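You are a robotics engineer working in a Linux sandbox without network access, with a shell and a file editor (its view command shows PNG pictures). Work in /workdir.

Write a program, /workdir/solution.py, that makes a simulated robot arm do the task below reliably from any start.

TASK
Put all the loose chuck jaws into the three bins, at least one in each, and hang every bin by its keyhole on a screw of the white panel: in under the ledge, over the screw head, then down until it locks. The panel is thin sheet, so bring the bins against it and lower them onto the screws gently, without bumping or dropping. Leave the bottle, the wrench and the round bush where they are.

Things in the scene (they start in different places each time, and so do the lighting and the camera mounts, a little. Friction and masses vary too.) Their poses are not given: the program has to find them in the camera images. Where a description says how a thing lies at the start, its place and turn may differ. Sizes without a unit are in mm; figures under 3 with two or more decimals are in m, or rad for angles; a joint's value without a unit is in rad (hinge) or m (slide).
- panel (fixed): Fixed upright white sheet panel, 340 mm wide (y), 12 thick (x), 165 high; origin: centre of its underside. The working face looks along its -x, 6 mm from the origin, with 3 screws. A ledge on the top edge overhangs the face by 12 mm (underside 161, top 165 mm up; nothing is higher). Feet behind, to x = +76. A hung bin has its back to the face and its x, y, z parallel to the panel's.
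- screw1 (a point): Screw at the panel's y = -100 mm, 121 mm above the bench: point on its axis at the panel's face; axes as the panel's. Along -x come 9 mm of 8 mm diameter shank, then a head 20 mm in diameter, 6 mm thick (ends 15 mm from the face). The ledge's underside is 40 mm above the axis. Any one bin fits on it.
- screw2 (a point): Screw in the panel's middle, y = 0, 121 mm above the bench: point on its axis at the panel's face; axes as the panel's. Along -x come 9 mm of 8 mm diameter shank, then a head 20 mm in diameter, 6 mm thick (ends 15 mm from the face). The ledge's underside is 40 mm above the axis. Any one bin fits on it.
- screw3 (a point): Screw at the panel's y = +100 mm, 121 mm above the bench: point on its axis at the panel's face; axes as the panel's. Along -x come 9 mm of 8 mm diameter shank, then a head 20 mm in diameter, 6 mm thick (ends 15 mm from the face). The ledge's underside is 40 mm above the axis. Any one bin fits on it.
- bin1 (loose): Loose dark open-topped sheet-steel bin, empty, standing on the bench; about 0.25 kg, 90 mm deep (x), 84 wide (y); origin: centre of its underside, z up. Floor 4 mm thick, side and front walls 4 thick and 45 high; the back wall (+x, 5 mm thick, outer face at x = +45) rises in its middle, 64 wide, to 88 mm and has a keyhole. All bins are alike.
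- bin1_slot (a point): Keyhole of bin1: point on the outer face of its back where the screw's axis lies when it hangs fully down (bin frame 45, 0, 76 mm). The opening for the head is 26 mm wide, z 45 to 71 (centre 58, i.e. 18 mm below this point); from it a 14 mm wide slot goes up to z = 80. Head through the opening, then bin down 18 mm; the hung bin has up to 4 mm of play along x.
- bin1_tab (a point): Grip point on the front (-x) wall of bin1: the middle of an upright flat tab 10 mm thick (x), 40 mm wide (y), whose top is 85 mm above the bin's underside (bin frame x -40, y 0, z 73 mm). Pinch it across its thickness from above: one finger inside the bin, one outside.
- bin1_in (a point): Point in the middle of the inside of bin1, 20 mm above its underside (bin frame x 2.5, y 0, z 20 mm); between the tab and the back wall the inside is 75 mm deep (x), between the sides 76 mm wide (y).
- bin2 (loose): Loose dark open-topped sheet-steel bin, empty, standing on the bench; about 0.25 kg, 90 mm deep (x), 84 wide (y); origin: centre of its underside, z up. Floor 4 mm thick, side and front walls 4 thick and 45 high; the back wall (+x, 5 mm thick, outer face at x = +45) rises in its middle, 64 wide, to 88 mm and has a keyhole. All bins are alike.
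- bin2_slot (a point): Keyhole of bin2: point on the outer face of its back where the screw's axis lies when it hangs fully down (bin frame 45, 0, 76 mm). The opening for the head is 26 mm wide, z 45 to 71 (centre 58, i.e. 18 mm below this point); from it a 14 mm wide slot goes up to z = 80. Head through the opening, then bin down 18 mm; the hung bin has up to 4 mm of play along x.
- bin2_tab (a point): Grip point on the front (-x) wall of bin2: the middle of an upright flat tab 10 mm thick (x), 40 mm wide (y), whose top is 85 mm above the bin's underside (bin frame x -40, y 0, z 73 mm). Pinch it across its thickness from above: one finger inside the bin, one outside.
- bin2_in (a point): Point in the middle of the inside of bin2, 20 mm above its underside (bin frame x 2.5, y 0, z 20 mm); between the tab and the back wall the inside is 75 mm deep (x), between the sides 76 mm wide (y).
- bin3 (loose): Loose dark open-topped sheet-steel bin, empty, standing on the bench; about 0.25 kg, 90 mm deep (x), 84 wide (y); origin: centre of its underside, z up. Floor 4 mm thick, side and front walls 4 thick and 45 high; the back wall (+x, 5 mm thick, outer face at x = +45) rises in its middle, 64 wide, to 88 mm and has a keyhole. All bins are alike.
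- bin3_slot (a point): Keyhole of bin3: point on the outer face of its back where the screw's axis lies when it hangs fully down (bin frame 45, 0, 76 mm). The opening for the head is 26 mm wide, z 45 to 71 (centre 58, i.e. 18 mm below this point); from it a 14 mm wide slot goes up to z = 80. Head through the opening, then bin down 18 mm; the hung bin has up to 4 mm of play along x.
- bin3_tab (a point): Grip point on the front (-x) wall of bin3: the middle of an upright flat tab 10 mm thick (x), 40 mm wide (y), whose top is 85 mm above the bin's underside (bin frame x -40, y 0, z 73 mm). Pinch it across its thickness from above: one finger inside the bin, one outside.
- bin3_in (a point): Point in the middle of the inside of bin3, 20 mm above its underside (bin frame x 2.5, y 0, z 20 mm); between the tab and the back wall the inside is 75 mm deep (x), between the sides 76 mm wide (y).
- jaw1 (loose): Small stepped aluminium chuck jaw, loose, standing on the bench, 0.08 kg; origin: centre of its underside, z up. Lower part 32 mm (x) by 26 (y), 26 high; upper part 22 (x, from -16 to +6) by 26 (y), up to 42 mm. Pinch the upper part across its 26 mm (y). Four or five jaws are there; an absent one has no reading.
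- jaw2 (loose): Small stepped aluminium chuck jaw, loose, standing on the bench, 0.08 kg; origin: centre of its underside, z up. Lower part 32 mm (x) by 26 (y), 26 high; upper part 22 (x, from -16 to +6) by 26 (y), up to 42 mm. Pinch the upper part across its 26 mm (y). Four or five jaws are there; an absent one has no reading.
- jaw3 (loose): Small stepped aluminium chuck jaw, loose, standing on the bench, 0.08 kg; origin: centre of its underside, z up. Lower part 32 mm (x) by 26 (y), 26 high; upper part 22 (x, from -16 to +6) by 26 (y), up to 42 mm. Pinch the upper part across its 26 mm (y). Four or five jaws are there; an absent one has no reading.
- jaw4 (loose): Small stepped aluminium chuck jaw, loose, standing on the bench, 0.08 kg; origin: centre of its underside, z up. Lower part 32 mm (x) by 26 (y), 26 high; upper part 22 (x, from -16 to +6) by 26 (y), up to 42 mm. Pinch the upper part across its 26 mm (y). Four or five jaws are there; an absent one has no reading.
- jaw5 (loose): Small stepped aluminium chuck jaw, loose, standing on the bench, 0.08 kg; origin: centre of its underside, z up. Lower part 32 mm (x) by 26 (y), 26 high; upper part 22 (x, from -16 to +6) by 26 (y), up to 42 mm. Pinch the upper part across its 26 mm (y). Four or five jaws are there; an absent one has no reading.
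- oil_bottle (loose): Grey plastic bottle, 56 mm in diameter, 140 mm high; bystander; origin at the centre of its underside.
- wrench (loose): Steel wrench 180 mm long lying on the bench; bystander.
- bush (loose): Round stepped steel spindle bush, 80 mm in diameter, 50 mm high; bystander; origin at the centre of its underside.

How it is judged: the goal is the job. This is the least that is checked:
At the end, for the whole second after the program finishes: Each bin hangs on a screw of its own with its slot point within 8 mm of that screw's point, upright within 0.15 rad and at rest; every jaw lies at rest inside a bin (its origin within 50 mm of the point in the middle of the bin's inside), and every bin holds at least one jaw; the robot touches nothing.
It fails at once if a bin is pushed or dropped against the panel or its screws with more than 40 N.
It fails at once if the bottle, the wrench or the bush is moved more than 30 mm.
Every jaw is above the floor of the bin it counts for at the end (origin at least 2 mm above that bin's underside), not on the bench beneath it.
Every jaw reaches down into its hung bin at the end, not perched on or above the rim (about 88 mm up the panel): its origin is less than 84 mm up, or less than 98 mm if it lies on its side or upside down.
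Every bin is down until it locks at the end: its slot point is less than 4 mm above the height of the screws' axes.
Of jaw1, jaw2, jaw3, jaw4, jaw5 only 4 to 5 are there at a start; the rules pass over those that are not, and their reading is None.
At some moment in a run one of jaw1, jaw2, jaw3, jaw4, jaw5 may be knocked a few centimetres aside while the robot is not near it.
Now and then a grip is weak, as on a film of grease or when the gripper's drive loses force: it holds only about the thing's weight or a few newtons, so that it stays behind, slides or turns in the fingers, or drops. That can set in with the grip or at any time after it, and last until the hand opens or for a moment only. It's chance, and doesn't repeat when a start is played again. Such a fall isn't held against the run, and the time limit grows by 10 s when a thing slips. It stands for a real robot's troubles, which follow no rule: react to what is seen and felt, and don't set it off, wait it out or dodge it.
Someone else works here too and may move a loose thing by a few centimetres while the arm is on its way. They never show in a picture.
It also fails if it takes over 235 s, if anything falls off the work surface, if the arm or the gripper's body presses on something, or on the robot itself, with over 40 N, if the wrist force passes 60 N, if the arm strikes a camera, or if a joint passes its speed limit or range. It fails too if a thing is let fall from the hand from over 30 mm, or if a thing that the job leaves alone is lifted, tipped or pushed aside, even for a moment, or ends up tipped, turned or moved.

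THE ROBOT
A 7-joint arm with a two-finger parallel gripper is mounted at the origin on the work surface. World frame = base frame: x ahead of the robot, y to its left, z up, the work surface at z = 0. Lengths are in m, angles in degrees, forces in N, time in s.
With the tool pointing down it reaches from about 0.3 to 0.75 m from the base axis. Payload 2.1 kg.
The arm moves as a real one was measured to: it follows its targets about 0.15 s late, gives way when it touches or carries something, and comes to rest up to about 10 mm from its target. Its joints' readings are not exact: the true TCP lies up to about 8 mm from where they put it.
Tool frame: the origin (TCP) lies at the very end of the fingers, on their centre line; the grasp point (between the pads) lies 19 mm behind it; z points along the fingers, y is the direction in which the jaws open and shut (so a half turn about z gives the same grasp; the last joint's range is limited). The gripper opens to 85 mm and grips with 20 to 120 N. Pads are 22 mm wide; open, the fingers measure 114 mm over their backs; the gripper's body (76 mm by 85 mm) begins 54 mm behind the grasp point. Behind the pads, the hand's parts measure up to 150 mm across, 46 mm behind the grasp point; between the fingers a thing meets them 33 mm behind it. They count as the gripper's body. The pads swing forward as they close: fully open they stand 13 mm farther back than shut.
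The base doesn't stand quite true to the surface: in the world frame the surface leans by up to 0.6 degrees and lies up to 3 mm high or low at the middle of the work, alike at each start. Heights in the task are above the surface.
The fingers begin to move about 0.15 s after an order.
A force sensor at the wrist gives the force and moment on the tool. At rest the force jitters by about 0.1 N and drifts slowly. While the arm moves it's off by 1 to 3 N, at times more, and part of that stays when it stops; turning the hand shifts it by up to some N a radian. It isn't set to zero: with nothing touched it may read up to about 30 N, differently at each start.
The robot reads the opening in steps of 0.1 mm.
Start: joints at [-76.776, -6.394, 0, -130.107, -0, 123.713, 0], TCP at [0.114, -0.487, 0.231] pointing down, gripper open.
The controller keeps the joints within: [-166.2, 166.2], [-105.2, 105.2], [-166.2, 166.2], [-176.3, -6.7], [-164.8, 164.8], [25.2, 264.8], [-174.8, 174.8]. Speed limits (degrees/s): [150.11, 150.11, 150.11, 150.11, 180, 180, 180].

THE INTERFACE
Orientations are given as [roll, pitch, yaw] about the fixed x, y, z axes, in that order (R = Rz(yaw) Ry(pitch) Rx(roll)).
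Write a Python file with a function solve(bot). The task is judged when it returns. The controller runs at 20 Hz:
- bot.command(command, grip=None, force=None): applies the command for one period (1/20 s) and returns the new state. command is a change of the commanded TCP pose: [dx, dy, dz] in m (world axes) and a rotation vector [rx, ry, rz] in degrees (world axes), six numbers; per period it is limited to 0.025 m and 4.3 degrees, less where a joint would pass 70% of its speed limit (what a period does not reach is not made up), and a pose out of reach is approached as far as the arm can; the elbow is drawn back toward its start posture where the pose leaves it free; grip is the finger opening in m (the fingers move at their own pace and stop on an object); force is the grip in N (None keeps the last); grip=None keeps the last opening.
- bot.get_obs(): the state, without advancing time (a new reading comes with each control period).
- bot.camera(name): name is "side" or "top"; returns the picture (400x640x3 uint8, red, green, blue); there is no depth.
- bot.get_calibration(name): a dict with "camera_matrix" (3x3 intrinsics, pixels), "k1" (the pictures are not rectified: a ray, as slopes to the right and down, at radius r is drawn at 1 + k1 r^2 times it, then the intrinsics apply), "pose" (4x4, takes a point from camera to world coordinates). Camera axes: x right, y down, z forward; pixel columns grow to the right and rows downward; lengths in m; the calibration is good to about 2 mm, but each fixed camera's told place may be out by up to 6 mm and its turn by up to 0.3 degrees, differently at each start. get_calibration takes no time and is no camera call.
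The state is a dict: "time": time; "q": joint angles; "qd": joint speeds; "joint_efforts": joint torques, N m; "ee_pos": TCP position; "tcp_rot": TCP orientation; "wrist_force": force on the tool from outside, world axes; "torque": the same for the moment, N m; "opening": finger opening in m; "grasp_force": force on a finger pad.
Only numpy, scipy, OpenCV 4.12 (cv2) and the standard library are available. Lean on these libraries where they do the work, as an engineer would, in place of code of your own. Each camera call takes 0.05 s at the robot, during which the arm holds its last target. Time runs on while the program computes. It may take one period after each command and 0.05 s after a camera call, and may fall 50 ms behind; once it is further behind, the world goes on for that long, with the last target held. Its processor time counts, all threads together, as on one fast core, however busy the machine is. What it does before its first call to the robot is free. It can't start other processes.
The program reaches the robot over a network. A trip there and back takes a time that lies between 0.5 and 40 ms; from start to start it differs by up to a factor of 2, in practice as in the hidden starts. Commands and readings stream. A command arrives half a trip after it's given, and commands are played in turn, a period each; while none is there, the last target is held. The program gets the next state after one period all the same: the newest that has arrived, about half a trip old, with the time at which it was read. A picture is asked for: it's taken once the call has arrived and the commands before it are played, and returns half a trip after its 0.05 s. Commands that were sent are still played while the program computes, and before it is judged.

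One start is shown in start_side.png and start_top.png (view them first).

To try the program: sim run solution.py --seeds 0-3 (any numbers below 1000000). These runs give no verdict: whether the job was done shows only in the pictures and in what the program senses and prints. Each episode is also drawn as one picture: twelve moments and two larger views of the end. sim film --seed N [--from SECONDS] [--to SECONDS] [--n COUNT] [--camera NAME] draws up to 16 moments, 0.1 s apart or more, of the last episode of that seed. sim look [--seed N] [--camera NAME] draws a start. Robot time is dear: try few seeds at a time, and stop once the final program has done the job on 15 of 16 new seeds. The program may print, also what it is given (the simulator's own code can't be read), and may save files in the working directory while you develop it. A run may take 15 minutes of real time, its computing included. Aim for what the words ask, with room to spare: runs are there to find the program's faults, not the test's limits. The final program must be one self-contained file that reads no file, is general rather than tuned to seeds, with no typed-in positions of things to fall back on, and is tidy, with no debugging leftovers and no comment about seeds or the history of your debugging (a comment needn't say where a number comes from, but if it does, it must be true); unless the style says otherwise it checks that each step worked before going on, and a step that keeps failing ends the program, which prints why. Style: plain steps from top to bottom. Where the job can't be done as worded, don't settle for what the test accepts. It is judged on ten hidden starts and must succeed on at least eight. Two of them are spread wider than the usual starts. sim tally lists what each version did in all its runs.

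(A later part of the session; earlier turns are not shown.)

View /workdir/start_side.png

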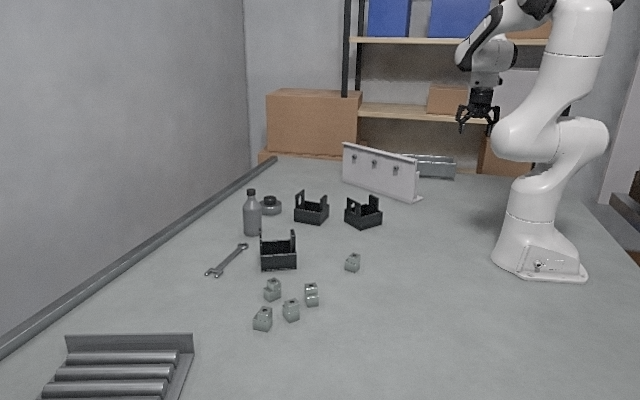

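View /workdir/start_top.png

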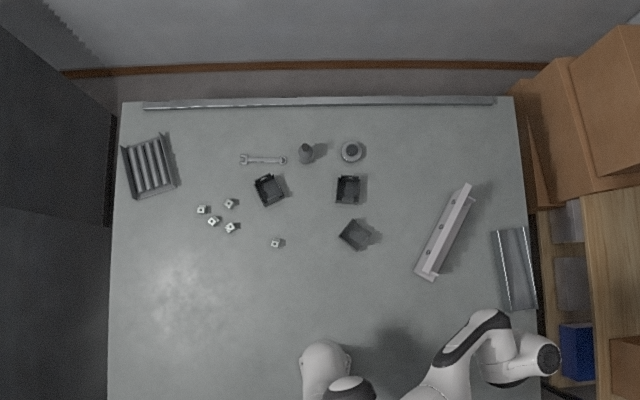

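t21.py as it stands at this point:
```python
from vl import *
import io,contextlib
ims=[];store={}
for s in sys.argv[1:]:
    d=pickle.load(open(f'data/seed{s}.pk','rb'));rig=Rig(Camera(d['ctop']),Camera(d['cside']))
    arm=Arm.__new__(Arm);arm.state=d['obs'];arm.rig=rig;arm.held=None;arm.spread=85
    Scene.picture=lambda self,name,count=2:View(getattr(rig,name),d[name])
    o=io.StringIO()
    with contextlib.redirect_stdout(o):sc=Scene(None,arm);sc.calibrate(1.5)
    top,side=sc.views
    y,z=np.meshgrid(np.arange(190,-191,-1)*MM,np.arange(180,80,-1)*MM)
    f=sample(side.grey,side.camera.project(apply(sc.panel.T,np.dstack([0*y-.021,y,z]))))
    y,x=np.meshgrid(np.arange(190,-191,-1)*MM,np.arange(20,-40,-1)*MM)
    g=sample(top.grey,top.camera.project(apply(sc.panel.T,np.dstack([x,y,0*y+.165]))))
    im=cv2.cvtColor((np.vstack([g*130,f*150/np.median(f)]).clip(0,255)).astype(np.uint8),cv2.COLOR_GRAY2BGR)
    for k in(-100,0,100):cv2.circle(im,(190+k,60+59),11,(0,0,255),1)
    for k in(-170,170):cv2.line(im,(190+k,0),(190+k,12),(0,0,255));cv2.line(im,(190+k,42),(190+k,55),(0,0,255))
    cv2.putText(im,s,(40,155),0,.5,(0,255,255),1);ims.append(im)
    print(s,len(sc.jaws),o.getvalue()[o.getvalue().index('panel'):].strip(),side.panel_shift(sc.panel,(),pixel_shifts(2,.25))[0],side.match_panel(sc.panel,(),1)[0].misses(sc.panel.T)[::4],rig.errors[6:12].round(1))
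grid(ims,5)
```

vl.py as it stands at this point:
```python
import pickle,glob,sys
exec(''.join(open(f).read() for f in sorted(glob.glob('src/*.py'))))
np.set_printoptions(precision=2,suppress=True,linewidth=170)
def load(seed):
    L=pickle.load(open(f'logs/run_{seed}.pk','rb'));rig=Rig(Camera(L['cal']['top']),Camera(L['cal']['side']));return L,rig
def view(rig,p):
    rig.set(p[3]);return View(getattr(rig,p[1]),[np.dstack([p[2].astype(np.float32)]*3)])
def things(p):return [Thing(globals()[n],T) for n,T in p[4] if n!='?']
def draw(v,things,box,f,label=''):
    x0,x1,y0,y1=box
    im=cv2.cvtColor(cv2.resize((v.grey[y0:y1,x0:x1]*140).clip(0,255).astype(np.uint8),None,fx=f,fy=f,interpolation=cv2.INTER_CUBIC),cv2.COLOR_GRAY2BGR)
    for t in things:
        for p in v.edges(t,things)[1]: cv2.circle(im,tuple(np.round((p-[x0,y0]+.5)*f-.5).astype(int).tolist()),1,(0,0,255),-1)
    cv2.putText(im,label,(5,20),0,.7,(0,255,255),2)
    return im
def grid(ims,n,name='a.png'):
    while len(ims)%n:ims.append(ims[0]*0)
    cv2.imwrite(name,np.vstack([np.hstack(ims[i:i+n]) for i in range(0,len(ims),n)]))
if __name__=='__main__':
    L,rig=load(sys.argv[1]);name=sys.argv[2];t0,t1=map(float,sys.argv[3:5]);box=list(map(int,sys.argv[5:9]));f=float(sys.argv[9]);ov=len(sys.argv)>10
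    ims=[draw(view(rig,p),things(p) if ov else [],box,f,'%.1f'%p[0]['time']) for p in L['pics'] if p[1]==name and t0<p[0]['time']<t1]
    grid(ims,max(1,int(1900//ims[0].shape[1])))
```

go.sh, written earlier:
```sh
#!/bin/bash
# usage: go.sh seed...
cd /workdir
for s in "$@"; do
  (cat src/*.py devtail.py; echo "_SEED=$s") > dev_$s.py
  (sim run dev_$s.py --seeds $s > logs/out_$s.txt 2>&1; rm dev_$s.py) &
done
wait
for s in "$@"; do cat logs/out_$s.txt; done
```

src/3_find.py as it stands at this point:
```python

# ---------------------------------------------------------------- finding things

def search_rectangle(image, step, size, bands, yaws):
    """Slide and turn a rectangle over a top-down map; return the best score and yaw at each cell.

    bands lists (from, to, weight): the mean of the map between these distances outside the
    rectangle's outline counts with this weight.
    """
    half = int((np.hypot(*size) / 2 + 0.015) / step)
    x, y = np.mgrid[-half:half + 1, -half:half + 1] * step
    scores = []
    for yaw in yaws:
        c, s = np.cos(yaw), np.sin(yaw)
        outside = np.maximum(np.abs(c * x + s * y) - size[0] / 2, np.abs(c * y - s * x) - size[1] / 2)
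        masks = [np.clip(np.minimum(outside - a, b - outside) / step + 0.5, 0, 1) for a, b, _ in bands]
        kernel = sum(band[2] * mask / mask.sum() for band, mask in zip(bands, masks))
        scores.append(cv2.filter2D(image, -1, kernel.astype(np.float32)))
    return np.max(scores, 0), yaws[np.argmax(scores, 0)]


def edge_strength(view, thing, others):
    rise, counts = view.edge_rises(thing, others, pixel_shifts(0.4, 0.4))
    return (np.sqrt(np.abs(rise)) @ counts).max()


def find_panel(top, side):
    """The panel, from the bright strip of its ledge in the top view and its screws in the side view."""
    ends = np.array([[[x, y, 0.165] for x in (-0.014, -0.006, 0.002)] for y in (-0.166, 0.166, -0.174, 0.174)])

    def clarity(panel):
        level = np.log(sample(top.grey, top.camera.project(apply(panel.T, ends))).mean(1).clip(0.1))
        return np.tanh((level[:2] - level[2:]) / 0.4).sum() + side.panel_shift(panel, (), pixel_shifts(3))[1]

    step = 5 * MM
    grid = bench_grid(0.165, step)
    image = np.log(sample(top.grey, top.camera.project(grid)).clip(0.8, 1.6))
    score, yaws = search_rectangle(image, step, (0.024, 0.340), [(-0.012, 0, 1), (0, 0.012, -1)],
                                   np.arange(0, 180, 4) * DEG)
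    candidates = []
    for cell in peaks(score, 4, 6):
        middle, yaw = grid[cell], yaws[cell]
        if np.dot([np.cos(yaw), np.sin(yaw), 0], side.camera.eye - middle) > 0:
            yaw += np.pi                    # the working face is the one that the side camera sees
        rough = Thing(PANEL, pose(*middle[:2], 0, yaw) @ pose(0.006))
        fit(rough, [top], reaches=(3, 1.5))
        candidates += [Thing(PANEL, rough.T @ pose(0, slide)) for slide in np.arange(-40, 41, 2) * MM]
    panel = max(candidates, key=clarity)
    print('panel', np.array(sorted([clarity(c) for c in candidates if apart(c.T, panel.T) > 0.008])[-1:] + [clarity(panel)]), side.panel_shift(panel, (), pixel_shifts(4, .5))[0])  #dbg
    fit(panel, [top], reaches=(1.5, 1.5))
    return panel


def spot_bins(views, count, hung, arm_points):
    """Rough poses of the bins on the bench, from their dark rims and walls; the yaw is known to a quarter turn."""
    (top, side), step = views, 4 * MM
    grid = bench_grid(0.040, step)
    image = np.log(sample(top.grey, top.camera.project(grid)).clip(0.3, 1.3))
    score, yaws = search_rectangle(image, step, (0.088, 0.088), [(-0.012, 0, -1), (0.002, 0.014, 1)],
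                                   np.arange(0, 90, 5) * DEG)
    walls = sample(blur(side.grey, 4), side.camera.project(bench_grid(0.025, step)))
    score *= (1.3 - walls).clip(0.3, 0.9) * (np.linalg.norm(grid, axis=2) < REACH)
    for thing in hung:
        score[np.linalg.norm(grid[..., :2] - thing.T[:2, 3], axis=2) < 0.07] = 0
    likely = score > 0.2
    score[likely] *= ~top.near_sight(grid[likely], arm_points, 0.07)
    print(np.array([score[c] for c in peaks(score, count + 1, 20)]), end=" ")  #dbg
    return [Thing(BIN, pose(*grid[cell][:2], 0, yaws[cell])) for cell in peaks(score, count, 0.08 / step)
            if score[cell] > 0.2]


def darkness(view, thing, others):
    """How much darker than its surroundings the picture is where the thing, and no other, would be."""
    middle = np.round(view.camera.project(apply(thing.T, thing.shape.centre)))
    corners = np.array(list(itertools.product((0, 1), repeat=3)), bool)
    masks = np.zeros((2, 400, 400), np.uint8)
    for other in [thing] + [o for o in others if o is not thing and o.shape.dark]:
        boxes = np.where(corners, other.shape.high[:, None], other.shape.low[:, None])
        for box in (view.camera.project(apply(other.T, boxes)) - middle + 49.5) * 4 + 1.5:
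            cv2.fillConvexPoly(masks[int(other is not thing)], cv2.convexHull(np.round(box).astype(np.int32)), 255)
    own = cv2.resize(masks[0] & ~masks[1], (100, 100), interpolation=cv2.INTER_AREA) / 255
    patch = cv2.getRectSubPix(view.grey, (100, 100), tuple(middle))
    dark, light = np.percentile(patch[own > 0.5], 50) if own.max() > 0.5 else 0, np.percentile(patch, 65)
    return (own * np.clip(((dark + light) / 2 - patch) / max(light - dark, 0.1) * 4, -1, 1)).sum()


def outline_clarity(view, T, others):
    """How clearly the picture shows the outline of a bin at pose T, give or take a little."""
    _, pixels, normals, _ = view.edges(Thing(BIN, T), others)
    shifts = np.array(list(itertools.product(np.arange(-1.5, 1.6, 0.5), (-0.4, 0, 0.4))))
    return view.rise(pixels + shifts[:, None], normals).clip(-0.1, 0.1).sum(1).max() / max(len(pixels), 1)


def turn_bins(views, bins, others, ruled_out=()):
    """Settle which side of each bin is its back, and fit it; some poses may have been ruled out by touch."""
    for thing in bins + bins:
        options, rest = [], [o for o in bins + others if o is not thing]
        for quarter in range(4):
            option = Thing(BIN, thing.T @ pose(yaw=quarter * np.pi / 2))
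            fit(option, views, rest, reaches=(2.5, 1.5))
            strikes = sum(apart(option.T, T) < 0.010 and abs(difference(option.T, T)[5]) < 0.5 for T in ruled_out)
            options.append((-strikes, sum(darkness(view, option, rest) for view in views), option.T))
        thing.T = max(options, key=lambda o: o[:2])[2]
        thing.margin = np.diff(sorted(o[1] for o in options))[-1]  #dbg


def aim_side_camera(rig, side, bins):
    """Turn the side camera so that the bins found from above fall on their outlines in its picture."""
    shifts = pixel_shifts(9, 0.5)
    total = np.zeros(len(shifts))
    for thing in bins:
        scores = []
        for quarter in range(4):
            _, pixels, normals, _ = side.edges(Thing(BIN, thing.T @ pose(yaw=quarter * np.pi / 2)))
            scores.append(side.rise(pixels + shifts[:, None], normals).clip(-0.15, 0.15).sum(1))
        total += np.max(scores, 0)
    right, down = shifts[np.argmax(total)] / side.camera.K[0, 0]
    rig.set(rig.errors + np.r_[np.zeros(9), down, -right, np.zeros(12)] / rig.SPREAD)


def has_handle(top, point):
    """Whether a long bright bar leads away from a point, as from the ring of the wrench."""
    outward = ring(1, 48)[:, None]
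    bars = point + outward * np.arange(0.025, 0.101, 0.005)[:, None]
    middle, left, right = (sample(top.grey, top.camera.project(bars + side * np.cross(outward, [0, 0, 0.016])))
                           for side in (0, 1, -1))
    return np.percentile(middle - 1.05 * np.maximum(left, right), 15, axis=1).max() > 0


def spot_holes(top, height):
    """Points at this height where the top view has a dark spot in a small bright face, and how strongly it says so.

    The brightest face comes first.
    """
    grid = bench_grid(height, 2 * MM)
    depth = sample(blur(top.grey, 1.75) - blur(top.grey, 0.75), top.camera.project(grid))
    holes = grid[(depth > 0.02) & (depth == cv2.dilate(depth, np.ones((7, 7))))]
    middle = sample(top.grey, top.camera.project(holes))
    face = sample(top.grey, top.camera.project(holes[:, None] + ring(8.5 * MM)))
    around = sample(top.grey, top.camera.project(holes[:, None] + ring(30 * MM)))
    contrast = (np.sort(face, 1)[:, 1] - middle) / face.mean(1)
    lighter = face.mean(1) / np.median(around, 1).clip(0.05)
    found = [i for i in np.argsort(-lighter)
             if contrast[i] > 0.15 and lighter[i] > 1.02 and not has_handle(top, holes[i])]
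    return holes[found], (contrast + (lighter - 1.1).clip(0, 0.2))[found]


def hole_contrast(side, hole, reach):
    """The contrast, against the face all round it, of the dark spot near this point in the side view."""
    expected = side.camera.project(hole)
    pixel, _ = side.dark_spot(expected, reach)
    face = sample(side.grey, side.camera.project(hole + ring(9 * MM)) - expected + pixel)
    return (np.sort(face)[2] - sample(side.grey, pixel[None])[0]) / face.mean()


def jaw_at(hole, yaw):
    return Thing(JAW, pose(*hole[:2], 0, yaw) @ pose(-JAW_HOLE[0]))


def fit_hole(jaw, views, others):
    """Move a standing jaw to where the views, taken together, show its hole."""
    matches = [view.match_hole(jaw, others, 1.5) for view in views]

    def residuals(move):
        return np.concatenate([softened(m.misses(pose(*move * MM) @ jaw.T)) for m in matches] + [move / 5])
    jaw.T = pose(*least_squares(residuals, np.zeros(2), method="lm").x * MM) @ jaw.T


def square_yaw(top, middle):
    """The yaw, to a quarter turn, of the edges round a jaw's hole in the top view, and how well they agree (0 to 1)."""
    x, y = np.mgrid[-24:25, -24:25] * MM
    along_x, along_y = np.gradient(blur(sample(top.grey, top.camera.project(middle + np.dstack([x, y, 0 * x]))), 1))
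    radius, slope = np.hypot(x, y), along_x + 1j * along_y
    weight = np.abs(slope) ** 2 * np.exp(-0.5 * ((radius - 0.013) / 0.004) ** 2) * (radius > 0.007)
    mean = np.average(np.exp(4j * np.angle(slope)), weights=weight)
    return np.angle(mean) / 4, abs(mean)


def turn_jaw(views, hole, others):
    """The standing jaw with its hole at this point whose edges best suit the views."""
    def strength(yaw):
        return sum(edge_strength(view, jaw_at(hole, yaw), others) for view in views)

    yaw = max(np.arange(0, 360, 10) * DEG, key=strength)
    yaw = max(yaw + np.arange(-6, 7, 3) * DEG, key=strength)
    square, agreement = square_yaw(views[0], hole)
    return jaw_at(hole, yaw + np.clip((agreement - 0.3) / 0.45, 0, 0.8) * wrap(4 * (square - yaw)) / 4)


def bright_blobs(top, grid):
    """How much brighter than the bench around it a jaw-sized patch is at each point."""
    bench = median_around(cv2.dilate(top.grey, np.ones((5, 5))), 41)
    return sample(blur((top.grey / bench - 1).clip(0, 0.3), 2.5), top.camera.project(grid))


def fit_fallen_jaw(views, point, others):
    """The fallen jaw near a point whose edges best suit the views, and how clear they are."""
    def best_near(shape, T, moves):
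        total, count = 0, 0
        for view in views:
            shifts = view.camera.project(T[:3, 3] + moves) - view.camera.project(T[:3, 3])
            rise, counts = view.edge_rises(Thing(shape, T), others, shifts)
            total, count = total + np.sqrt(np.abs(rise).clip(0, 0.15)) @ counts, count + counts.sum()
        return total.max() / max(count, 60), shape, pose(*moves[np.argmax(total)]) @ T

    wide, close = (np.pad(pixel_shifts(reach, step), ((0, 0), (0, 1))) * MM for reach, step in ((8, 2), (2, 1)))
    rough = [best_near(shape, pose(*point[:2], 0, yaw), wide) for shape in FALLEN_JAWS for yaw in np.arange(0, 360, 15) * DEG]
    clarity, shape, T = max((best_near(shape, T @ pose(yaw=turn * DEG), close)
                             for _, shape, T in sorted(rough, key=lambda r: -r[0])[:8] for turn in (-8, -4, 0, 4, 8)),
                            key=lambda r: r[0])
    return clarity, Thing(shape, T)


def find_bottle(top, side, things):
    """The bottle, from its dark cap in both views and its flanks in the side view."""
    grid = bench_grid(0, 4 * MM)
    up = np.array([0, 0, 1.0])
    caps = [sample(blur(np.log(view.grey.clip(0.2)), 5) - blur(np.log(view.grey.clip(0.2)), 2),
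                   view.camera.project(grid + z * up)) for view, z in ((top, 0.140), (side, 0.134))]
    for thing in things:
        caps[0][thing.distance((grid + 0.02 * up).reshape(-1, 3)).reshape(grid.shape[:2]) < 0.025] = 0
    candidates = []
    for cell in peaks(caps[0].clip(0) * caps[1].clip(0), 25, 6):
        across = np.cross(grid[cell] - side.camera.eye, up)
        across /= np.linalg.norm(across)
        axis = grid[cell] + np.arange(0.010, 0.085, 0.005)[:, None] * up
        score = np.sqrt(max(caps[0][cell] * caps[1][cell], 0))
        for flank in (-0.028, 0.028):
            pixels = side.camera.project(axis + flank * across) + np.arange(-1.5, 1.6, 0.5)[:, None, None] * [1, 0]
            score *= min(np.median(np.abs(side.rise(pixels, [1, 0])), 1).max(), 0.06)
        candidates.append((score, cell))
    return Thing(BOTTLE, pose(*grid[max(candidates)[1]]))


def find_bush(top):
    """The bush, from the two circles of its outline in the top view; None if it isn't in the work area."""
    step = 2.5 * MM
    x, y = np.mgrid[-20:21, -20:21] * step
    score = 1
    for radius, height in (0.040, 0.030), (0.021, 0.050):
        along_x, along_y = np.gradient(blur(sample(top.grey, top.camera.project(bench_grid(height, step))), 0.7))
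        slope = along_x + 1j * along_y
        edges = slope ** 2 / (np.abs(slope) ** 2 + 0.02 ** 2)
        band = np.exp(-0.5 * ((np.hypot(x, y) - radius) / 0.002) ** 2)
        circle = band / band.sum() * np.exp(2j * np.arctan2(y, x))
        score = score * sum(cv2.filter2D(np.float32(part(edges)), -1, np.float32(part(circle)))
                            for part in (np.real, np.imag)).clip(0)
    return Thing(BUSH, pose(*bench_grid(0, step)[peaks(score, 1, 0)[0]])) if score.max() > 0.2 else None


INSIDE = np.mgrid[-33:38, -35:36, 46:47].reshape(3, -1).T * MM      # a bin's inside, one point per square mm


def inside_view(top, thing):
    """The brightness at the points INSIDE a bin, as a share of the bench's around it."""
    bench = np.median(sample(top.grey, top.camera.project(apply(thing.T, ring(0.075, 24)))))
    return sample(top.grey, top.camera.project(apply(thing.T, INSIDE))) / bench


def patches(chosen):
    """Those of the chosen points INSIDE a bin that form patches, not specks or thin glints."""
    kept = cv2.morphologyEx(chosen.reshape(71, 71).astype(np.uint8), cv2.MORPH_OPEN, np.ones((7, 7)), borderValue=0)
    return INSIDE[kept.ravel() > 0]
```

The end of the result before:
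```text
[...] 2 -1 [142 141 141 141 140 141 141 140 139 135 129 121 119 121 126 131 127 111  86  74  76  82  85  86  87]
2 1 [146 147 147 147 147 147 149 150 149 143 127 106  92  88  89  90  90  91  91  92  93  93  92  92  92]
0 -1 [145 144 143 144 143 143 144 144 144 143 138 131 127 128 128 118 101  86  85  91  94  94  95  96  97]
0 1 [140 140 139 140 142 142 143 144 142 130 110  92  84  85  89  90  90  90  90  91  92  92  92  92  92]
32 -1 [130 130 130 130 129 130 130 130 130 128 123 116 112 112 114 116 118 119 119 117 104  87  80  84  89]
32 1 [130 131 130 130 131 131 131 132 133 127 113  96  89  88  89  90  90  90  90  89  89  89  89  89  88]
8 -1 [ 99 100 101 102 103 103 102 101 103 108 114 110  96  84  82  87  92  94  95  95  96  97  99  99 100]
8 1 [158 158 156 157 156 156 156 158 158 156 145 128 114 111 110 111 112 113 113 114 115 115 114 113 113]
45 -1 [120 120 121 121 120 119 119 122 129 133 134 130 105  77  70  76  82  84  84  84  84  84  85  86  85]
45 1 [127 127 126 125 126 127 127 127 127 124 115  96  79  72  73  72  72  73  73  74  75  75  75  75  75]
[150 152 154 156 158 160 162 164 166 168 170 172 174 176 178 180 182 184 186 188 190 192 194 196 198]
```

```bash
cd /workdir; export OMP_NUM_THREADS=1; sed -i 's/(-0.166, 0.166, -0.174, 0.174)/(-0.167, 0.167, -0.177, 0.177)/' src/3_find.py; (seq 30 53; seq 0 11) | xargs -P4 -n9 python t21.py | cut -c1-110; ./go.sh 21 22 23 51
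```

```text
3 5 panel [2.08 3.09] [0. 0.] [0.25 0.5 ] [ 0.38 -0.75  0.25] [-0.   0.5  0.3 -0.3 -0.5  0.1]
4 4 panel [1.28 3.1 ] [0.5 0. ] [0. 0.] [0.25 0.25 0.25] [ 0.1 -0.4 -0.9  0.9  1.1  0.5]
5 4 panel [1.47 3.05] [ 0.5 -0.5] [0.25 0.  ] [-0.5  -0.12  0.12] [-0.2 -0.  -0.5  0.3  0.5  0.2]
6 4 panel [1.24 2.86] [0. 0.] [0.   0.25] [-0.25 -0.25  0.12] [ 0.2  0.1  0.  -0.1 -0.4 -0.4]
7 5 panel [1.5  2.87] [2.  0.5] [0.   0.25] [0.   0.12 0.25] [ 0.2 -0.  -0.  -0.   0.2  0. ]
8 5 panel [0.98 2.28] [-2.  -0.5] [0.   0.25] [0.5  0.25] [-0.2  0.3 -0.3 -0.1 -0.2  0.4]
9 5 panel [1.31 2.89] [-1.5 -1. ] [0. 0.] [0.   0.   0.62] [-0.3 -1.3 -0.8  1.2  0.6  0.1]
10 4 panel [2.24 2.5 ] [-1.5 -0.5] [0.  0.5] [ 0.   -0.12  0.12] [-0.2 -0.4 -0.1  0.4  0.6  0.4]
11 4 panel [1.08 2.82] [1. 0.] [0.   0.25] [0.25 0.25 0.38] [ 1.   0.2 -0.6  0.3  0.6  0.6]
30 4 panel [1.63 2.74] [ 1.  -0.5] [0.   0.25] [0.12 0.12 0.38] [ 0.6  0.3 -0.4 -0.7  0.3  0.2]
31 5 panel [1.13 2.8 ] [-2.5 -0.5] [0.   0.25] [-0.38  0.    0.  ] [-0.9 -0.1 -0.5 -0.3 -0.2  0.5]
32 5 panel [1.89 2.17] [-0.5  0.5] [0.  0.5] [-0.12  0.12 -0.12] [-0.  -0.  -1.   0.  -0.  -0.1]
33 5 panel [2.26 3.06] [-1. -1.] [-0.25 -0.25] [0.   0.12 0.  ] [-0.1 -0.6 -0.9  0.9 -0.   0.5]
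34 4 panel [1.68 2.69] [-2. -1.] [-0.25  0.25] [0.   0.   0.38] [-0.2  0.1 -0.2 -0.  -0.9 -0.6]
35 4 panel [1.62 2.83] [-1.  -0.5] [0.   0.25] [-0.25 -0.38 -0.12] [ 0.1 -0.7 -0.8  0.7  0.1  0.5]
36 4 panel [0.95 2.84] [ 2.  -0.5] [0.25 0.25] [-0.5  -0.25  0.12] [-0.   0.3 -0.4 -0.3 -0.2 -0.2]
37 5 panel [1.17 3.08] [0.5 0. ] [0.   0.25] [-0.25 -0.12  0.25] [-0.1  0.3 -0.  -0.3  0.1  0.4]
38 5 panel [1.87 2.85] [ 1.  -0.5] [0. 0.] [0.25 0.25 0.38] [-0.8  0.  -0.3  0.3 -0.5 -0.8]
48 4 panel [1.67 3.07] [ 1.  -1.5] [-0.25  0.  ] [0.12 0.38 0.25] [-0.2 -0.   0.2  0.1  0.4  0.5]
49 4 panel [1.49 3.17] [2. 0.] [0.25 0.25] [-0.5  0.   0. ] [-0.2 -0.3 -0.5  0.5  0.1 -0.2]
50 4 panel [1.55 2.84] [-0.5 -1. ] [-0.25  0.25] [0.12 0.12 0.38] [ 0.7 -0.6 -0.2  0.4 -0.   0.4]
51 5 panel [1.29 3.2 ] [0. 0.] [0.   0.25] [0.75 0.75 0.5 ] [-0.4  0.4 -0.3  0.3  0.3  0.8]
52 4 panel [1.49 2.56] [-0.5  0. ] [0.   0.25] [] [ 0.   0.   0.4 -0.7 -0.5 -0.7]
53 4 panel [1.5  2.78] [ 0.5 -1.5] [0.   0.75] [0.   0.   0.38] [ 0.1  0.2 -0.1 -0.7 -0.8 -0.3]
0 4 panel [1.93 2.7 ] [-2.5 -1. ] [-0.25  0.5 ] [0.   0.12 0.12] [-0.3 -0.6 -1.   0.8  0.2  0.6]
1 5 panel [1.21 3.14] [-1.  -0.5] [-0.25 -0.25] [0.38 0.5  0.12] [-0.5  0.1 -0.9 -0.1  0.6  0.3]
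2 4 panel [2.24 2.52] [ 0.5 -0.5] [-0.25  0.  ] [0.25 0.12 0.12] [-0.2 -0.6 -0.6  0.6  0.3 -0.5]
39 5 panel [1.62 2.8 ] [ 0.  -0.5] [-0.25  0.25] [-0.12  0.    0.38] [ 0.2 -0.1 -0.2 -0.4 -0.3  0.1]
40 5 panel [1.71 2.75] [ 2.  -0.5] [0.   0.25] [-0.12  0.25  0.25] [ 0.5  0.3  0.2 -0.7 -0.2 -0.8]
41 4 panel [1.24 2.71] [1. 1.] [-0.25  0.  ] [-0.12  0.12  0.12] [-0.   0.6 -0.5 -1.1 -0.1  0.1]
42 5 panel [1.19 2.72] [ 1.  -0.5] [-0.25  0.5 ] [-0.12  0.12  0.25] [ 0.1 -0.  -0.1  0.  -0.3  0.1]
43 5 panel [1.5  3.21] [-0.5  0. ] [0.   0.25] [-0.12  0.38  0.5 ] [ 0.3 -0.  -0.7 -0.  -1.1  0.1]
44 5 panel [1.57 2.96] [-2.  -0.5] [-0.25  0.  ] [-0.12  0.12  0.12] [-0.3 -0.1 -0.4 -0.5 -0.2 -0.3]
45 4 panel [1.29 2.99] [ 0.  -1.5] [-0.25  0.  ] [0.25 0.12 0.25] [ 0.1 -0.2  0.2  0.6 -0.   0.7]
46 4 panel [1.1  2.82] [ 1.  -1.5] [0. 0.] [0.25 0.38 0.38] [ 0.2  0.   0.2 -0.1  0.2  0.4]
47 4 panel [1.53 2.95] [1.5 0.5] [0.  0.5] [0.12 0.   0.  ] [-1.  -0.4 -0.9  0.8 -0.8 -0.3]
seed 21: ran (157.45 s, 10.12 s of it while the program computed)
  peaks (forces smoothed over 0.04 s; joint_speed as a share of its limit): {'wrist_N': 7.03, 'joint_speed': 0.6}; upsets: ['jaw2 knocked at 35.0 s']
  printed:
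    [0.6  0.46 0.41 0.14] panel [1.95 2.94] [-1.5 -1. ]
    calib [ 0.5  1.   0.7 -0.2  0.7 -0.5 -0.8 -0.8 -0.7  0.8 -0.6  0.6 -0.6 -0.1 -0.6  0.   1.2 -0.  -0.9  0.1 -0.1  0.  -0.2] [-0.15  0.19  0.05] [-0.1  -0.09  0.07 -0.13  0.09 -0.04  0.11  0.13  0.17]
    [0.59 0.46 0.41 0.14]    refound [array([ 0.55, -0.11]), array([0.53, 0.05]), array([0.67, 0.05])] [0.93 0.9  0.86] [127.  10.  86.]
    23.4 jaw [0.39 0.42] -44 26 to [ 0.55 -0.11] -1 [(0, 75, 75), (0, 75, 75), (0, 75, 75)]
       hole [-0.36  0.03]    picked 25.1 [0.58 0.37 0.77]
       bin 94 95    placed True -0.1 True
       carry 0.300322562456131 [-1.13 -0.3 ] [-0.54 -0.23] 0.14
    40.0 jaw [0.36 0.28] 134 26 to [ 0.55 -0.11] 1 [(1, 41, 12), (0, 75, 75), (0, 75, 75)]
       hole [ 0.02 -0.03]    picked 25.1 [ 0.71 -0.04  0.84]
       bin 94 94    placed True 0.8 True
       carry 0.24841681122779846 [6.15 7.01] [-1.01 -0.49  5.67  6.78] -0.13
    54.2 jaw [0.58 0.27] 84 26 to [0.67 0.05] -1 [(2, 14, 12), (0, 75, 75), (0, 75, 75)]
       hole [-0.64 -0.05]    picked 25.1 [0.11 0.48 0.87]
       bin 152 172    placed True 0.1 True
       carry 0.4068489670753479 [-0.95 -1.08] [-1.35 -0.34  5.32  6.95 -0.58 -0.96] -0.43
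    69.0 jaw [0.51 0.44] 76 26 to [0.67 0.05] 1 [(2, 14, 12), (0, 75, 75), (1, 40, 2)]
       hole [-0.7   0.29]    picked 25.1 [0.17 0.57 1.09]
       bin 159 182    placed True 0.4 True
       carry 0.3973369002342224 [-1.26 -1.24] [-1.62 -0.34  5.05  7.   -0.11 -1.   -0.77 -0.07] -0.74
    85.5 jaw [0.5  0.23] 81 26 to [0.53 0.05] -1 [(2, 14, 12), (0, 75, 75), (2, 8, 2)]
       hole [-0.24  0.04]    picked 25.1 [0.61 0.32 0.9 ]
       bin 136 138    placed True 0.7 True
       carry 0.27846914529800415 [-0.32  0.53] [-1.63 -0.26  5.04  7.06 -0.09 -0.97 -0.75 -0.06 -0.28  0.52] -0.75
    101.1 bin [ 0.55 -0.11] 81 to [ 0.42 -0.38]
       bin 102 103    picked 8.6 [ 0.31 -0.26  0.38]
       held 0.93 [1.27 0.   0.09] [92. 92. 92. 74. 31. 11. 17. 23. 24. 24. 23. 20. 16.]
       before [-20.27  -0.19   0.15]   in [1.98 0.63 0.14]   down [  0.35   2.25 -17.75] 6.3
       hung [0.76 0.44 0.21] True
    120.2 bin [0.53 0.05] -154 to [ 0.33 -0.33]
       bin 179 181    picked 8.6 [0.3  0.34 0.  ]
       held 0.73 [1.5  0.   0.07] [69. 65. 57. 46. 26. 14. 12. 13. 15. 18. 19. 20. 20.]
       before [-20.86  -0.01   0.44]   in [2.25 0.86 0.47]   down [  0.78   2.12 -18.39] 5.4
       hung [0.56 0.4  0.16] True
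    137.0 bin [0.67 0.05] -51 to [ 0.51 -0.43]
       bin 160 180    picked 8.6 [ 0.97 -0.49  0.66]
       held 0.93 [1.08 0.   0.26] [93. 94. 97. 92. 68. 29.  7. 10. 15. 16. 15. 15. 10.]
       before [-20.64   0.01   0.52]   in [ 1.9  -0.35 -0.41]   down [  0.04   1.53 -17.6 ] 6.0
       hung [0.84 0.45 0.23] True
    Done: three bins hang on the panel, with [2, 1, 2] jaws in them.
seed 21 drawn, picture: /workdir/pics/film_64_21.png
1 run
seed 22: ran (159.73 s, 9.05 s of it while the program computed)
  peaks (forces smoothed over 0.04 s; joint_speed as a share of its limit): {'wrist_N': 11.2, 'joint_speed': 0.61}
  printed:
    [0.57 0.56 0.55 0.16] panel [2.02 3.18] [1. 0.]
    calib [-0.1 -0.1  0.5  0.5 -0.4 -0.4 -0.6 -0.2 -1.2  0.3  0.   0.9 -0.6 -0.1 -0.6 -0.2  1.  -0.1 -1.1  0.1 -0.3  0.  -0.6] [-0.06  0.07  0.14] [-0.05  0.07  0.28 -0.12 -0.01  0.03 -0.07  0.28  0.36]
    [0.57 0.55 0.55 0.16]    refound [array([0.46, 0.02]), array([0.65, 0.05]), array([0.57, 0.18])] [0.91 0.89 0.92] [64. 80. 25.]
    22.7 jaw [0.45 0.39] 134 26 to [0.57 0.18] 1 [(0, 75, 75), (0, 75, 75), (0, 75, 75)]
       hole [-0.08  0.1 ]    picked 25.1 [ 0.7  -0.03  0.93]
       bin 136 136    placed True 0.2 True
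       carry 0.4776000380516052 [-0.37 -0.33] [-0.25 -0.26] -0.64
    38.2 jaw [0.54 0.36] 125 26 to [0.57 0.18] -1 [(0, 75, 75), (0, 75, 75), (1, 3, 41)]
       hole [-0.13  0.18]    picked 25.1 [ 0.71 -0.41  0.98]
       bin 117 119    placed True 0.2 True
       carry 0.4603828191757202 [2.3  1.08] [ 0.13 -0.21  1.91  0.09] -0.9
    54.3 jaw [0.46 0.28] 113 26 to [0.65 0.05] 1 [(0, 75, 75), (0, 75, 75), (2, 3, 4)]
       hole [-0.61  0.17]    picked 25.1 [0.65 0.23 0.85]
       bin 118 128    placed True 1.3 True
       carry 0.33810460567474365 [0.63 0.51] [ 0.22 -0.25  1.82  0.35  0.33  0.38] -0.8
    69.1 jaw [0.53 0.42] 65 26 to [0.65 0.05] -1 [(0, 75, 75), (1, 5, 44), (2, 3, 4)]
       hole [-0.02  0.05]    picked 25.1 [ 1.26 -0.37  1.  ]
       bin 113 124    placed True 0.2 True
       carry 0.40041589736938477 [0.1  0.21] [ 0.18 -0.24  1.86  0.39  0.35  0.38  0.08  0.13] -0.79
    85.8 jaw [0.31 0.36] 167 26 to [0.46 0.01] -1 [(0, 75, 75), (2, 5, 15), (2, 3, 4)]
       hole [-0.11  0.15]    picked 25.1 [0.56 0.33 0.89]
       bin 178 179    placed True 0.7 True
       carry 0.44094914197921753 [-0.87 -0.75] [ 0.16 -0.08  1.9   0.48  0.48  0.33 -0.08  0.13 -0.49 -0.55] -0.87
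    100.7 bin [0.46 0.01] 35 to [ 0.48 -0.36]
       bin 180 181    picked 8.6 [0.05 0.03 0.16]
       held 0.91 [1.6  0.   0.45] [87. 87. 87. 76. 43. 14.  2. -4.  3. 17. 23. 23. 23.]
       before [-21.36   0.34  -0.57]   in [ 1.52 -0.1   0.02]   down [ -0.06   1.37 -17.38] 4.9
       hung [0.65 0.43 0.24] True
    118.8 bin [0.65 0.05] 47 to [ 0.58 -0.39]
       bin 116 129    picked 8.6 [ 0.39 -0.2   0.35]
       held 0.87 [0.33 0.   0.37] [90. 90. 90. 80. 42. 18.  7.  4.  8. 12. 11. 11.  7.]
       before [-21.12  -0.09  -0.18]   in [ 1.84 -0.03  0.02]   down [  0.32   1.27 -17.26] 5.7
       hung [0.76 0.46 0.07] True
    138.5 bin [0.57 0.18] 107 to [ 0.39 -0.34]
       bin 169 171    picked 8.6 [ 0.53 -0.17  0.11]
       held 0.61 [1.35 0.   0.13] [47. 43. 41. 36. 25. 14.  8. 14. 20. 24. 24. 24. 23.]
       before [-21.18   0.44  -0.01]   in [ 0.99  0.9  -0.46]   down [ -0.63   2.17 -18.32] 5.7
       hung [0.59 0.35 0.25] True
    Done: three bins hang on the panel, with [1, 2, 2] jaws in them.
seed 22 drawn, picture: /workdir/pics/film_63_22.png
1 run
seed 23: ran (139.32 s, 10.81 s of it while the program computed)
  peaks (forces smoothed over 0.04 s; joint_speed as a share of its limit): {'wrist_N': 7.92, 'joint_speed': 0.6}; upsets: ['bin1 was moved 27 mm at 10.5 s', 'jaw5 knocked at 28.4 s']
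  printed:
    [0.59 0.56 0.52 0.19] panel [1.93 2.89] [ 1. -1.]
    calib [-0.3  0.2  0.2  0.2 -0.6 -0.8 -0.6 -0.6 -1.5 -0.3  0.7  1.1 -0.3 -0.1 -1.  -0.1  1.6 -0.1 -1.2  0.1 -0.2  0.  -0.6] [-0.03 -0.03  0.24] [0.03 0.03 0.25 0.09 0.21 0.23 0.1  0.25 0.21]
    [0.6  0.55 0.54 0.19]    refound [array([0.7 , 0.15]), array([ 0.58, -0.09]), array([0.56, 0.1 ])] [0.75 0.9  0.82] [ 81. 133.  19.]
    21.8 jaw [0.51 0.22] 105 26 to [0.7  0.15] 1 [(0, 75, 75), (0, 75, 75), (0, 75, 75)]
       hole [-0.15 -0.06]    picked 25.1 [ 0.65 -0.09  0.69]
       bin 118 145    placed True 1.0 True
       carry 0.4498269557952881 [-2.27 -0.63] [-1.43 -0.57] -1.04
    38.1 jaw [0.47 0.41] 6 26 to [0.7  0.15] -1 [(1, 10, 41), (0, 75, 75), (0, 75, 75)]
       hole [-0.15 -0.  ]    picked 25.1 [0.38 0.22 0.83]
       bin 119 144    placed True 0.9 True
       carry 0.4126729965209961 [ 2.36 -7.73] [-1.74 -0.53  2.04 -7.23] -1.34
    52.8 jaw [0.32 0.31] 169 26 to [ 0.58 -0.09] -1 [(2, 10, 12), (0, 75, 75), (0, 75, 75)]
       hole [-0.1   0.02]    picked 25.1 [0.6  0.3  0.97]
       bin 146 148    placed True 1.4 True
       carry 0.43593817949295044 [ 1.47 -0.11] [-2.11 -0.59  1.65 -7.83  0.62 -0.26] -0.91
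    67.8 jaw [0.51 0.35] 48 26 to [0.56 0.09] -1 [(2, 10, 13), (1, 39, 12), (0, 75, 75)]
       hole [-0.14 -0.08]    picked 25.1 [0.61 0.04 0.66]
       bin 153 156    placed True 0.2 True
       carry 0.46450868248939514 [-0.05  0.01] [-2.14 -0.58  1.62 -7.84  0.62 -0.25 -0.03  0.01] -0.92
    83.5 bin [ 0.58 -0.09] -45 to [ 0.46 -0.32]
       bin 154 156    picked 8.6 [0.99 0.31 0.6 ]
       held 0.73 [-0.96  0.    0.18] [56. 57. 57. 48. 34. 33. 37. 37. 37. 36. 36. 31. 25.]
       before [-21.53  -0.03  -0.31]   in [-0.81  0.73 -0.12]   down [ -2.29   1.78 -17.84] 4.8
       hung [0.63 0.41 0.31] True
    99.8 bin [0.56 0.09] -165 to [ 0.36 -0.29]
       bin 191 193    picked 8.6 [0.53 0.59 0.23]
       held 0.3 [3.53 0.   0.01] [12. 12. 12.  9.  5.  2. -0.  2.  6. 10. 11. 12. 12.]
       before [-20.66   0.46   0.3 ]   in [-0.88  0.04  0.03]   down [ -2.29   1.23 -18.51] 5.0
       hung [0.26 0.25 0.24] True
    116.9 bin [0.7  0.15] 118 to [ 0.56 -0.34]
       bin 121 149    picked 8.6 [-0.16 -0.29  0.04]
       held 0.73 [1.52 0.   0.13] [64. 64. 61. 49. 28. 32. 34. 35. 34. 35. 31. 24. 17.]
       before [-20.96  -0.55  -0.28]   in [-0.77  1.02 -0.37]   down [ -2.36   1.48 -18.41] 6.2
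       hung [0.59 0.4  0.31] True
    Done: three bins hang on the panel, with [1, 1, 2] jaws in them.
seed 23 drawn, picture: /workdir/pics/film_61_23.png
1 run
seed 51: ran (175.55 s, 12.0 s of it while the program computed)
  peaks (forces smoothed over 0.04 s; joint_speed as a share of its limit): {'wrist_N': 11.39, 'joint_speed': 0.62}; upsets: ['jaw3 knocked at 46.7 s']
  printed:
    [0.6  0.58 0.47 0.12] panel [1.29 3.2 ] [0. 0.]
    calib [ 0.6 -0.1  0.2  0.1  0.2 -1.1 -0.9  0.  -0.1  0.4 -0.1  1.  -0.3 -0.3 -0.2  0.3  1.   0.1 -0.7 -0.  -0.4 -0.   0.9] [-0.03 -0.16  0.06] [-0.16 -0.32 -0.16 -0.01 -0.28 -0.28 -0.02 -0.17 -0.15]
    [0.6  0.57 0.47 0.14]    refound [array([0.45, 0.03]), array([ 0.69, -0.12]), array([0.68, 0.14])] [0.77 0.96 0.87] [150. 118. 139.]
    23.3 jaw [0.4  0.28] 123 26 to [0.45 0.03] 1 [(0, 75, 75), (0, 75, 75), (0, 75, 75)]
       hole [ 0.06 -0.03]    picked 25.1 [0.51 0.07 0.78]
       bin 109 130    placed True 0.6 True
       carry 0.293152779340744 [ 0.81 -1.51] [ 0.57 -0.97] 0.85
    38.1 jaw [0.49 0.21] 7 26 to [0.45 0.03] -1 [(1, 9, 45), (0, 75, 75), (0, 75, 75)]
       hole [0.01 0.02]    picked 25.1 [0.62 0.21 0.79]
       bin 115 137    placed True 0.5 True
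       carry 0.4299030601978302 [-2.37 -1.15] [ 1.01 -0.89 -1.93 -0.23] 0.51
    52.5 jaw [0.46 0.14] -153 26 to [0.68 0.14] 1 [(2, 9, 19), (0, 75, 75), (0, 75, 75)]
       hole [0.1  0.16]    picked 25.0 [0.8  0.41 1.  ]
       bin 173 174    placed True 1.1 True
       carry 0.34229642152786255 [-0.64  1.2 ] [ 0.94 -0.94 -1.96 -0.01  0.01  0.59] 0.27
    68.0 jaw [0.56 0.23] -137 26 to [0.68 0.14] -1 [(2, 9, 18), (0, 75, 75), (1, 11, 42)]
       hole [-0.6   0.41]    picked 25.8 [ 0.69 -0.23  0.63]
       bin 172 175    placed True 0.8 True
       carry 0.3258723020553589 [-0.43 -2.08] [ 1.21 -1.12 -1.69  0.41  0.02  0.3  -0.45 -1.03] 0.1
    84.2 jaw [0.55 0.33] -145 26 to [ 0.69 -0.12] -1 [(2, 9, 18), (0, 75, 75), (2, 11, 13)]
       hole [0.09 0.06]    picked 25.1 [ 0.63 -0.22  0.79]
       bin 149 149    placed True 0.4 True
       carry 0.3122466802597046 [-2.35  0.78] [ 1.14 -0.78 -1.77  0.79  0.47  0.25 -0.87 -1.02 -1.52  0.43] -0.04
    101.4 bin [ 0.69 -0.12] 71 to [ 0.46 -0.3 ]
       bin 157 157    picked 8.6 [-0.09  0.17  0.18]
    108.6 UPSET 0.008379000000000001 83.2610034942627 Starting again: the grip gave way
    113.5 bin [ 0.7  -0.12] 66 to [ 0.46 -0.3 ]
       bin 158 158    picked 8.6 [0.18 0.02 0.22]
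       held 0.9 [-1.1   0.    0.27] [77. 77. 70. 57. 42. 30. 33. 36. 37. 38. 38. 41. 41.]
       before [-21.66   0.06   0.02]   in [-12.98  -0.47  -0.83]   before [-21.22   3.7   -0.34]   in [1.29 3.2  0.09]   down [ -0.41   4.04 -17.73] 5.1
       hung [0.81 0.38 0.11] True
    134.1 bin [0.45 0.03] 107 to [ 0.37 -0.27]
       bin 140 166    picked 8.6 [ 0.02 -0.37 -0.19]
       held 0.63 [0.58 0.   0.04] [60. 59. 53. 42. 32. 33. 35. 42. 42. 42. 44. 44. 46.]
       before [-21.31  -0.37   0.05]   in [-12.92   0.25   0.14]   before [-20.69   2.87  -0.33]   in [1.06 3.19 0.16]   down [ -0.61   4.57 -18.05] 5.9
       hung [0.61 0.46 0.23] True
    155.1 bin [0.68 0.14] -111 to [ 0.55 -0.34]
       bin 192 193    picked 8.6 [ 0.16 -0.26  0.47]
       held 0.82 [ 2.22 -0.    0.19] [69. 66. 53. 37. 23. 24. 24. 24. 22. 23. 27. 29. 31.]
       before [-20.97  -0.56   0.54]   in [ 1.6   0.14 -0.13]   down [ -0.65   1.31 -13.38] 6.2
       hung [0.46 0.34 0.29] True
    Done: three bins hang on the panel, with [1, 2, 2] jaws in them.
seed 51 drawn, picture: /workdir/pics/film_62_51.png
1 run
```

View /workdir/pics/film_62_51.png

```bash
cd /workdir; export OMP_NUM_THREADS=1; sim tally | tail -5; cat > t24.py <<'E'
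from vl import *
ims=[]
for s in sys.argv[1:]:
    L,rig=load(s);P=L['pics'];p=P[-1];v=view(rig,p);th=things(p);panel=[t for t in th if t.shape is PANEL][0]
    c=np.round(v.camera.project(apply(panel.T,[-.04,0,.08]))).astype(int)
    v.grey=v.grey**.6*1.2
    ims.append(draw(v,[],(c[0]-80,c[0]+80,c[1]-40,c[1]+45),5.8,s))
grid(ims,2)
E
python t24.py 21 22 23 51
```

View /workdir/a.png

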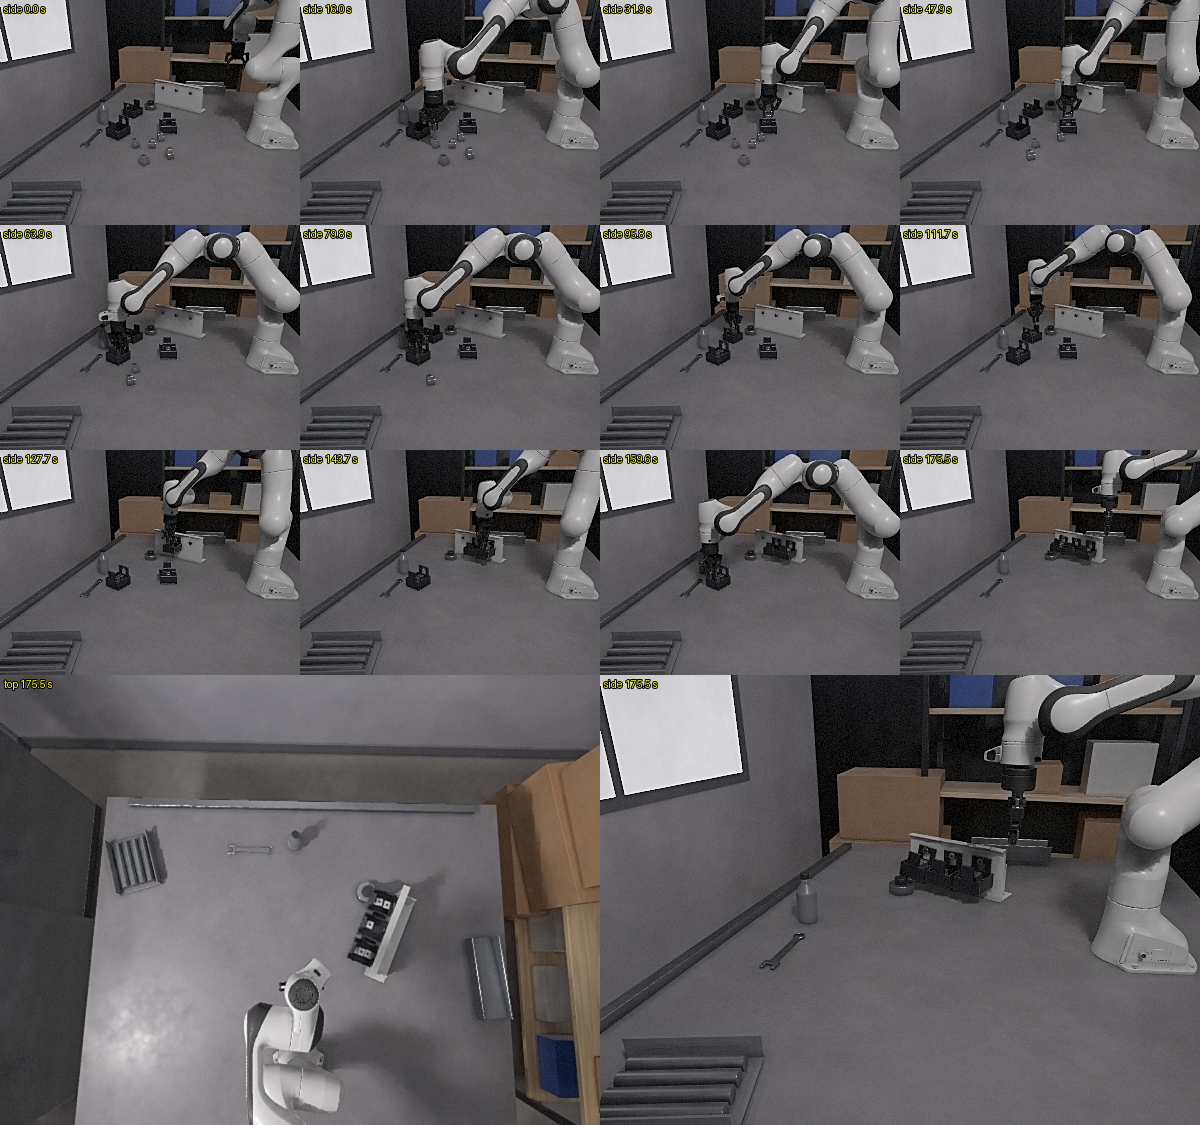

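```text
version 49, dev_23.py: 1 runs, on seeds 23; peak wrist force 8 N, highest fall 4 mm, largest shift of a thing to be left alone 0 mm
version 50, dev_21.py: 1 runs, on seeds 21; peak wrist force 7 N, highest fall 0 mm, largest shift of a thing to be left alone 0 mm
version 51, dev_22.py: 1 runs, on seeds 22; peak wrist force 11 N, highest fall 0 mm, largest shift of a thing to be left alone 0 mm
version 52, dev_51.py: 1 runs, on seeds 51; peak wrist force 11 N, highest fall 0 mm, largest shift of a thing to be left alone 0 mm
The program as it stands hasn't run.
```

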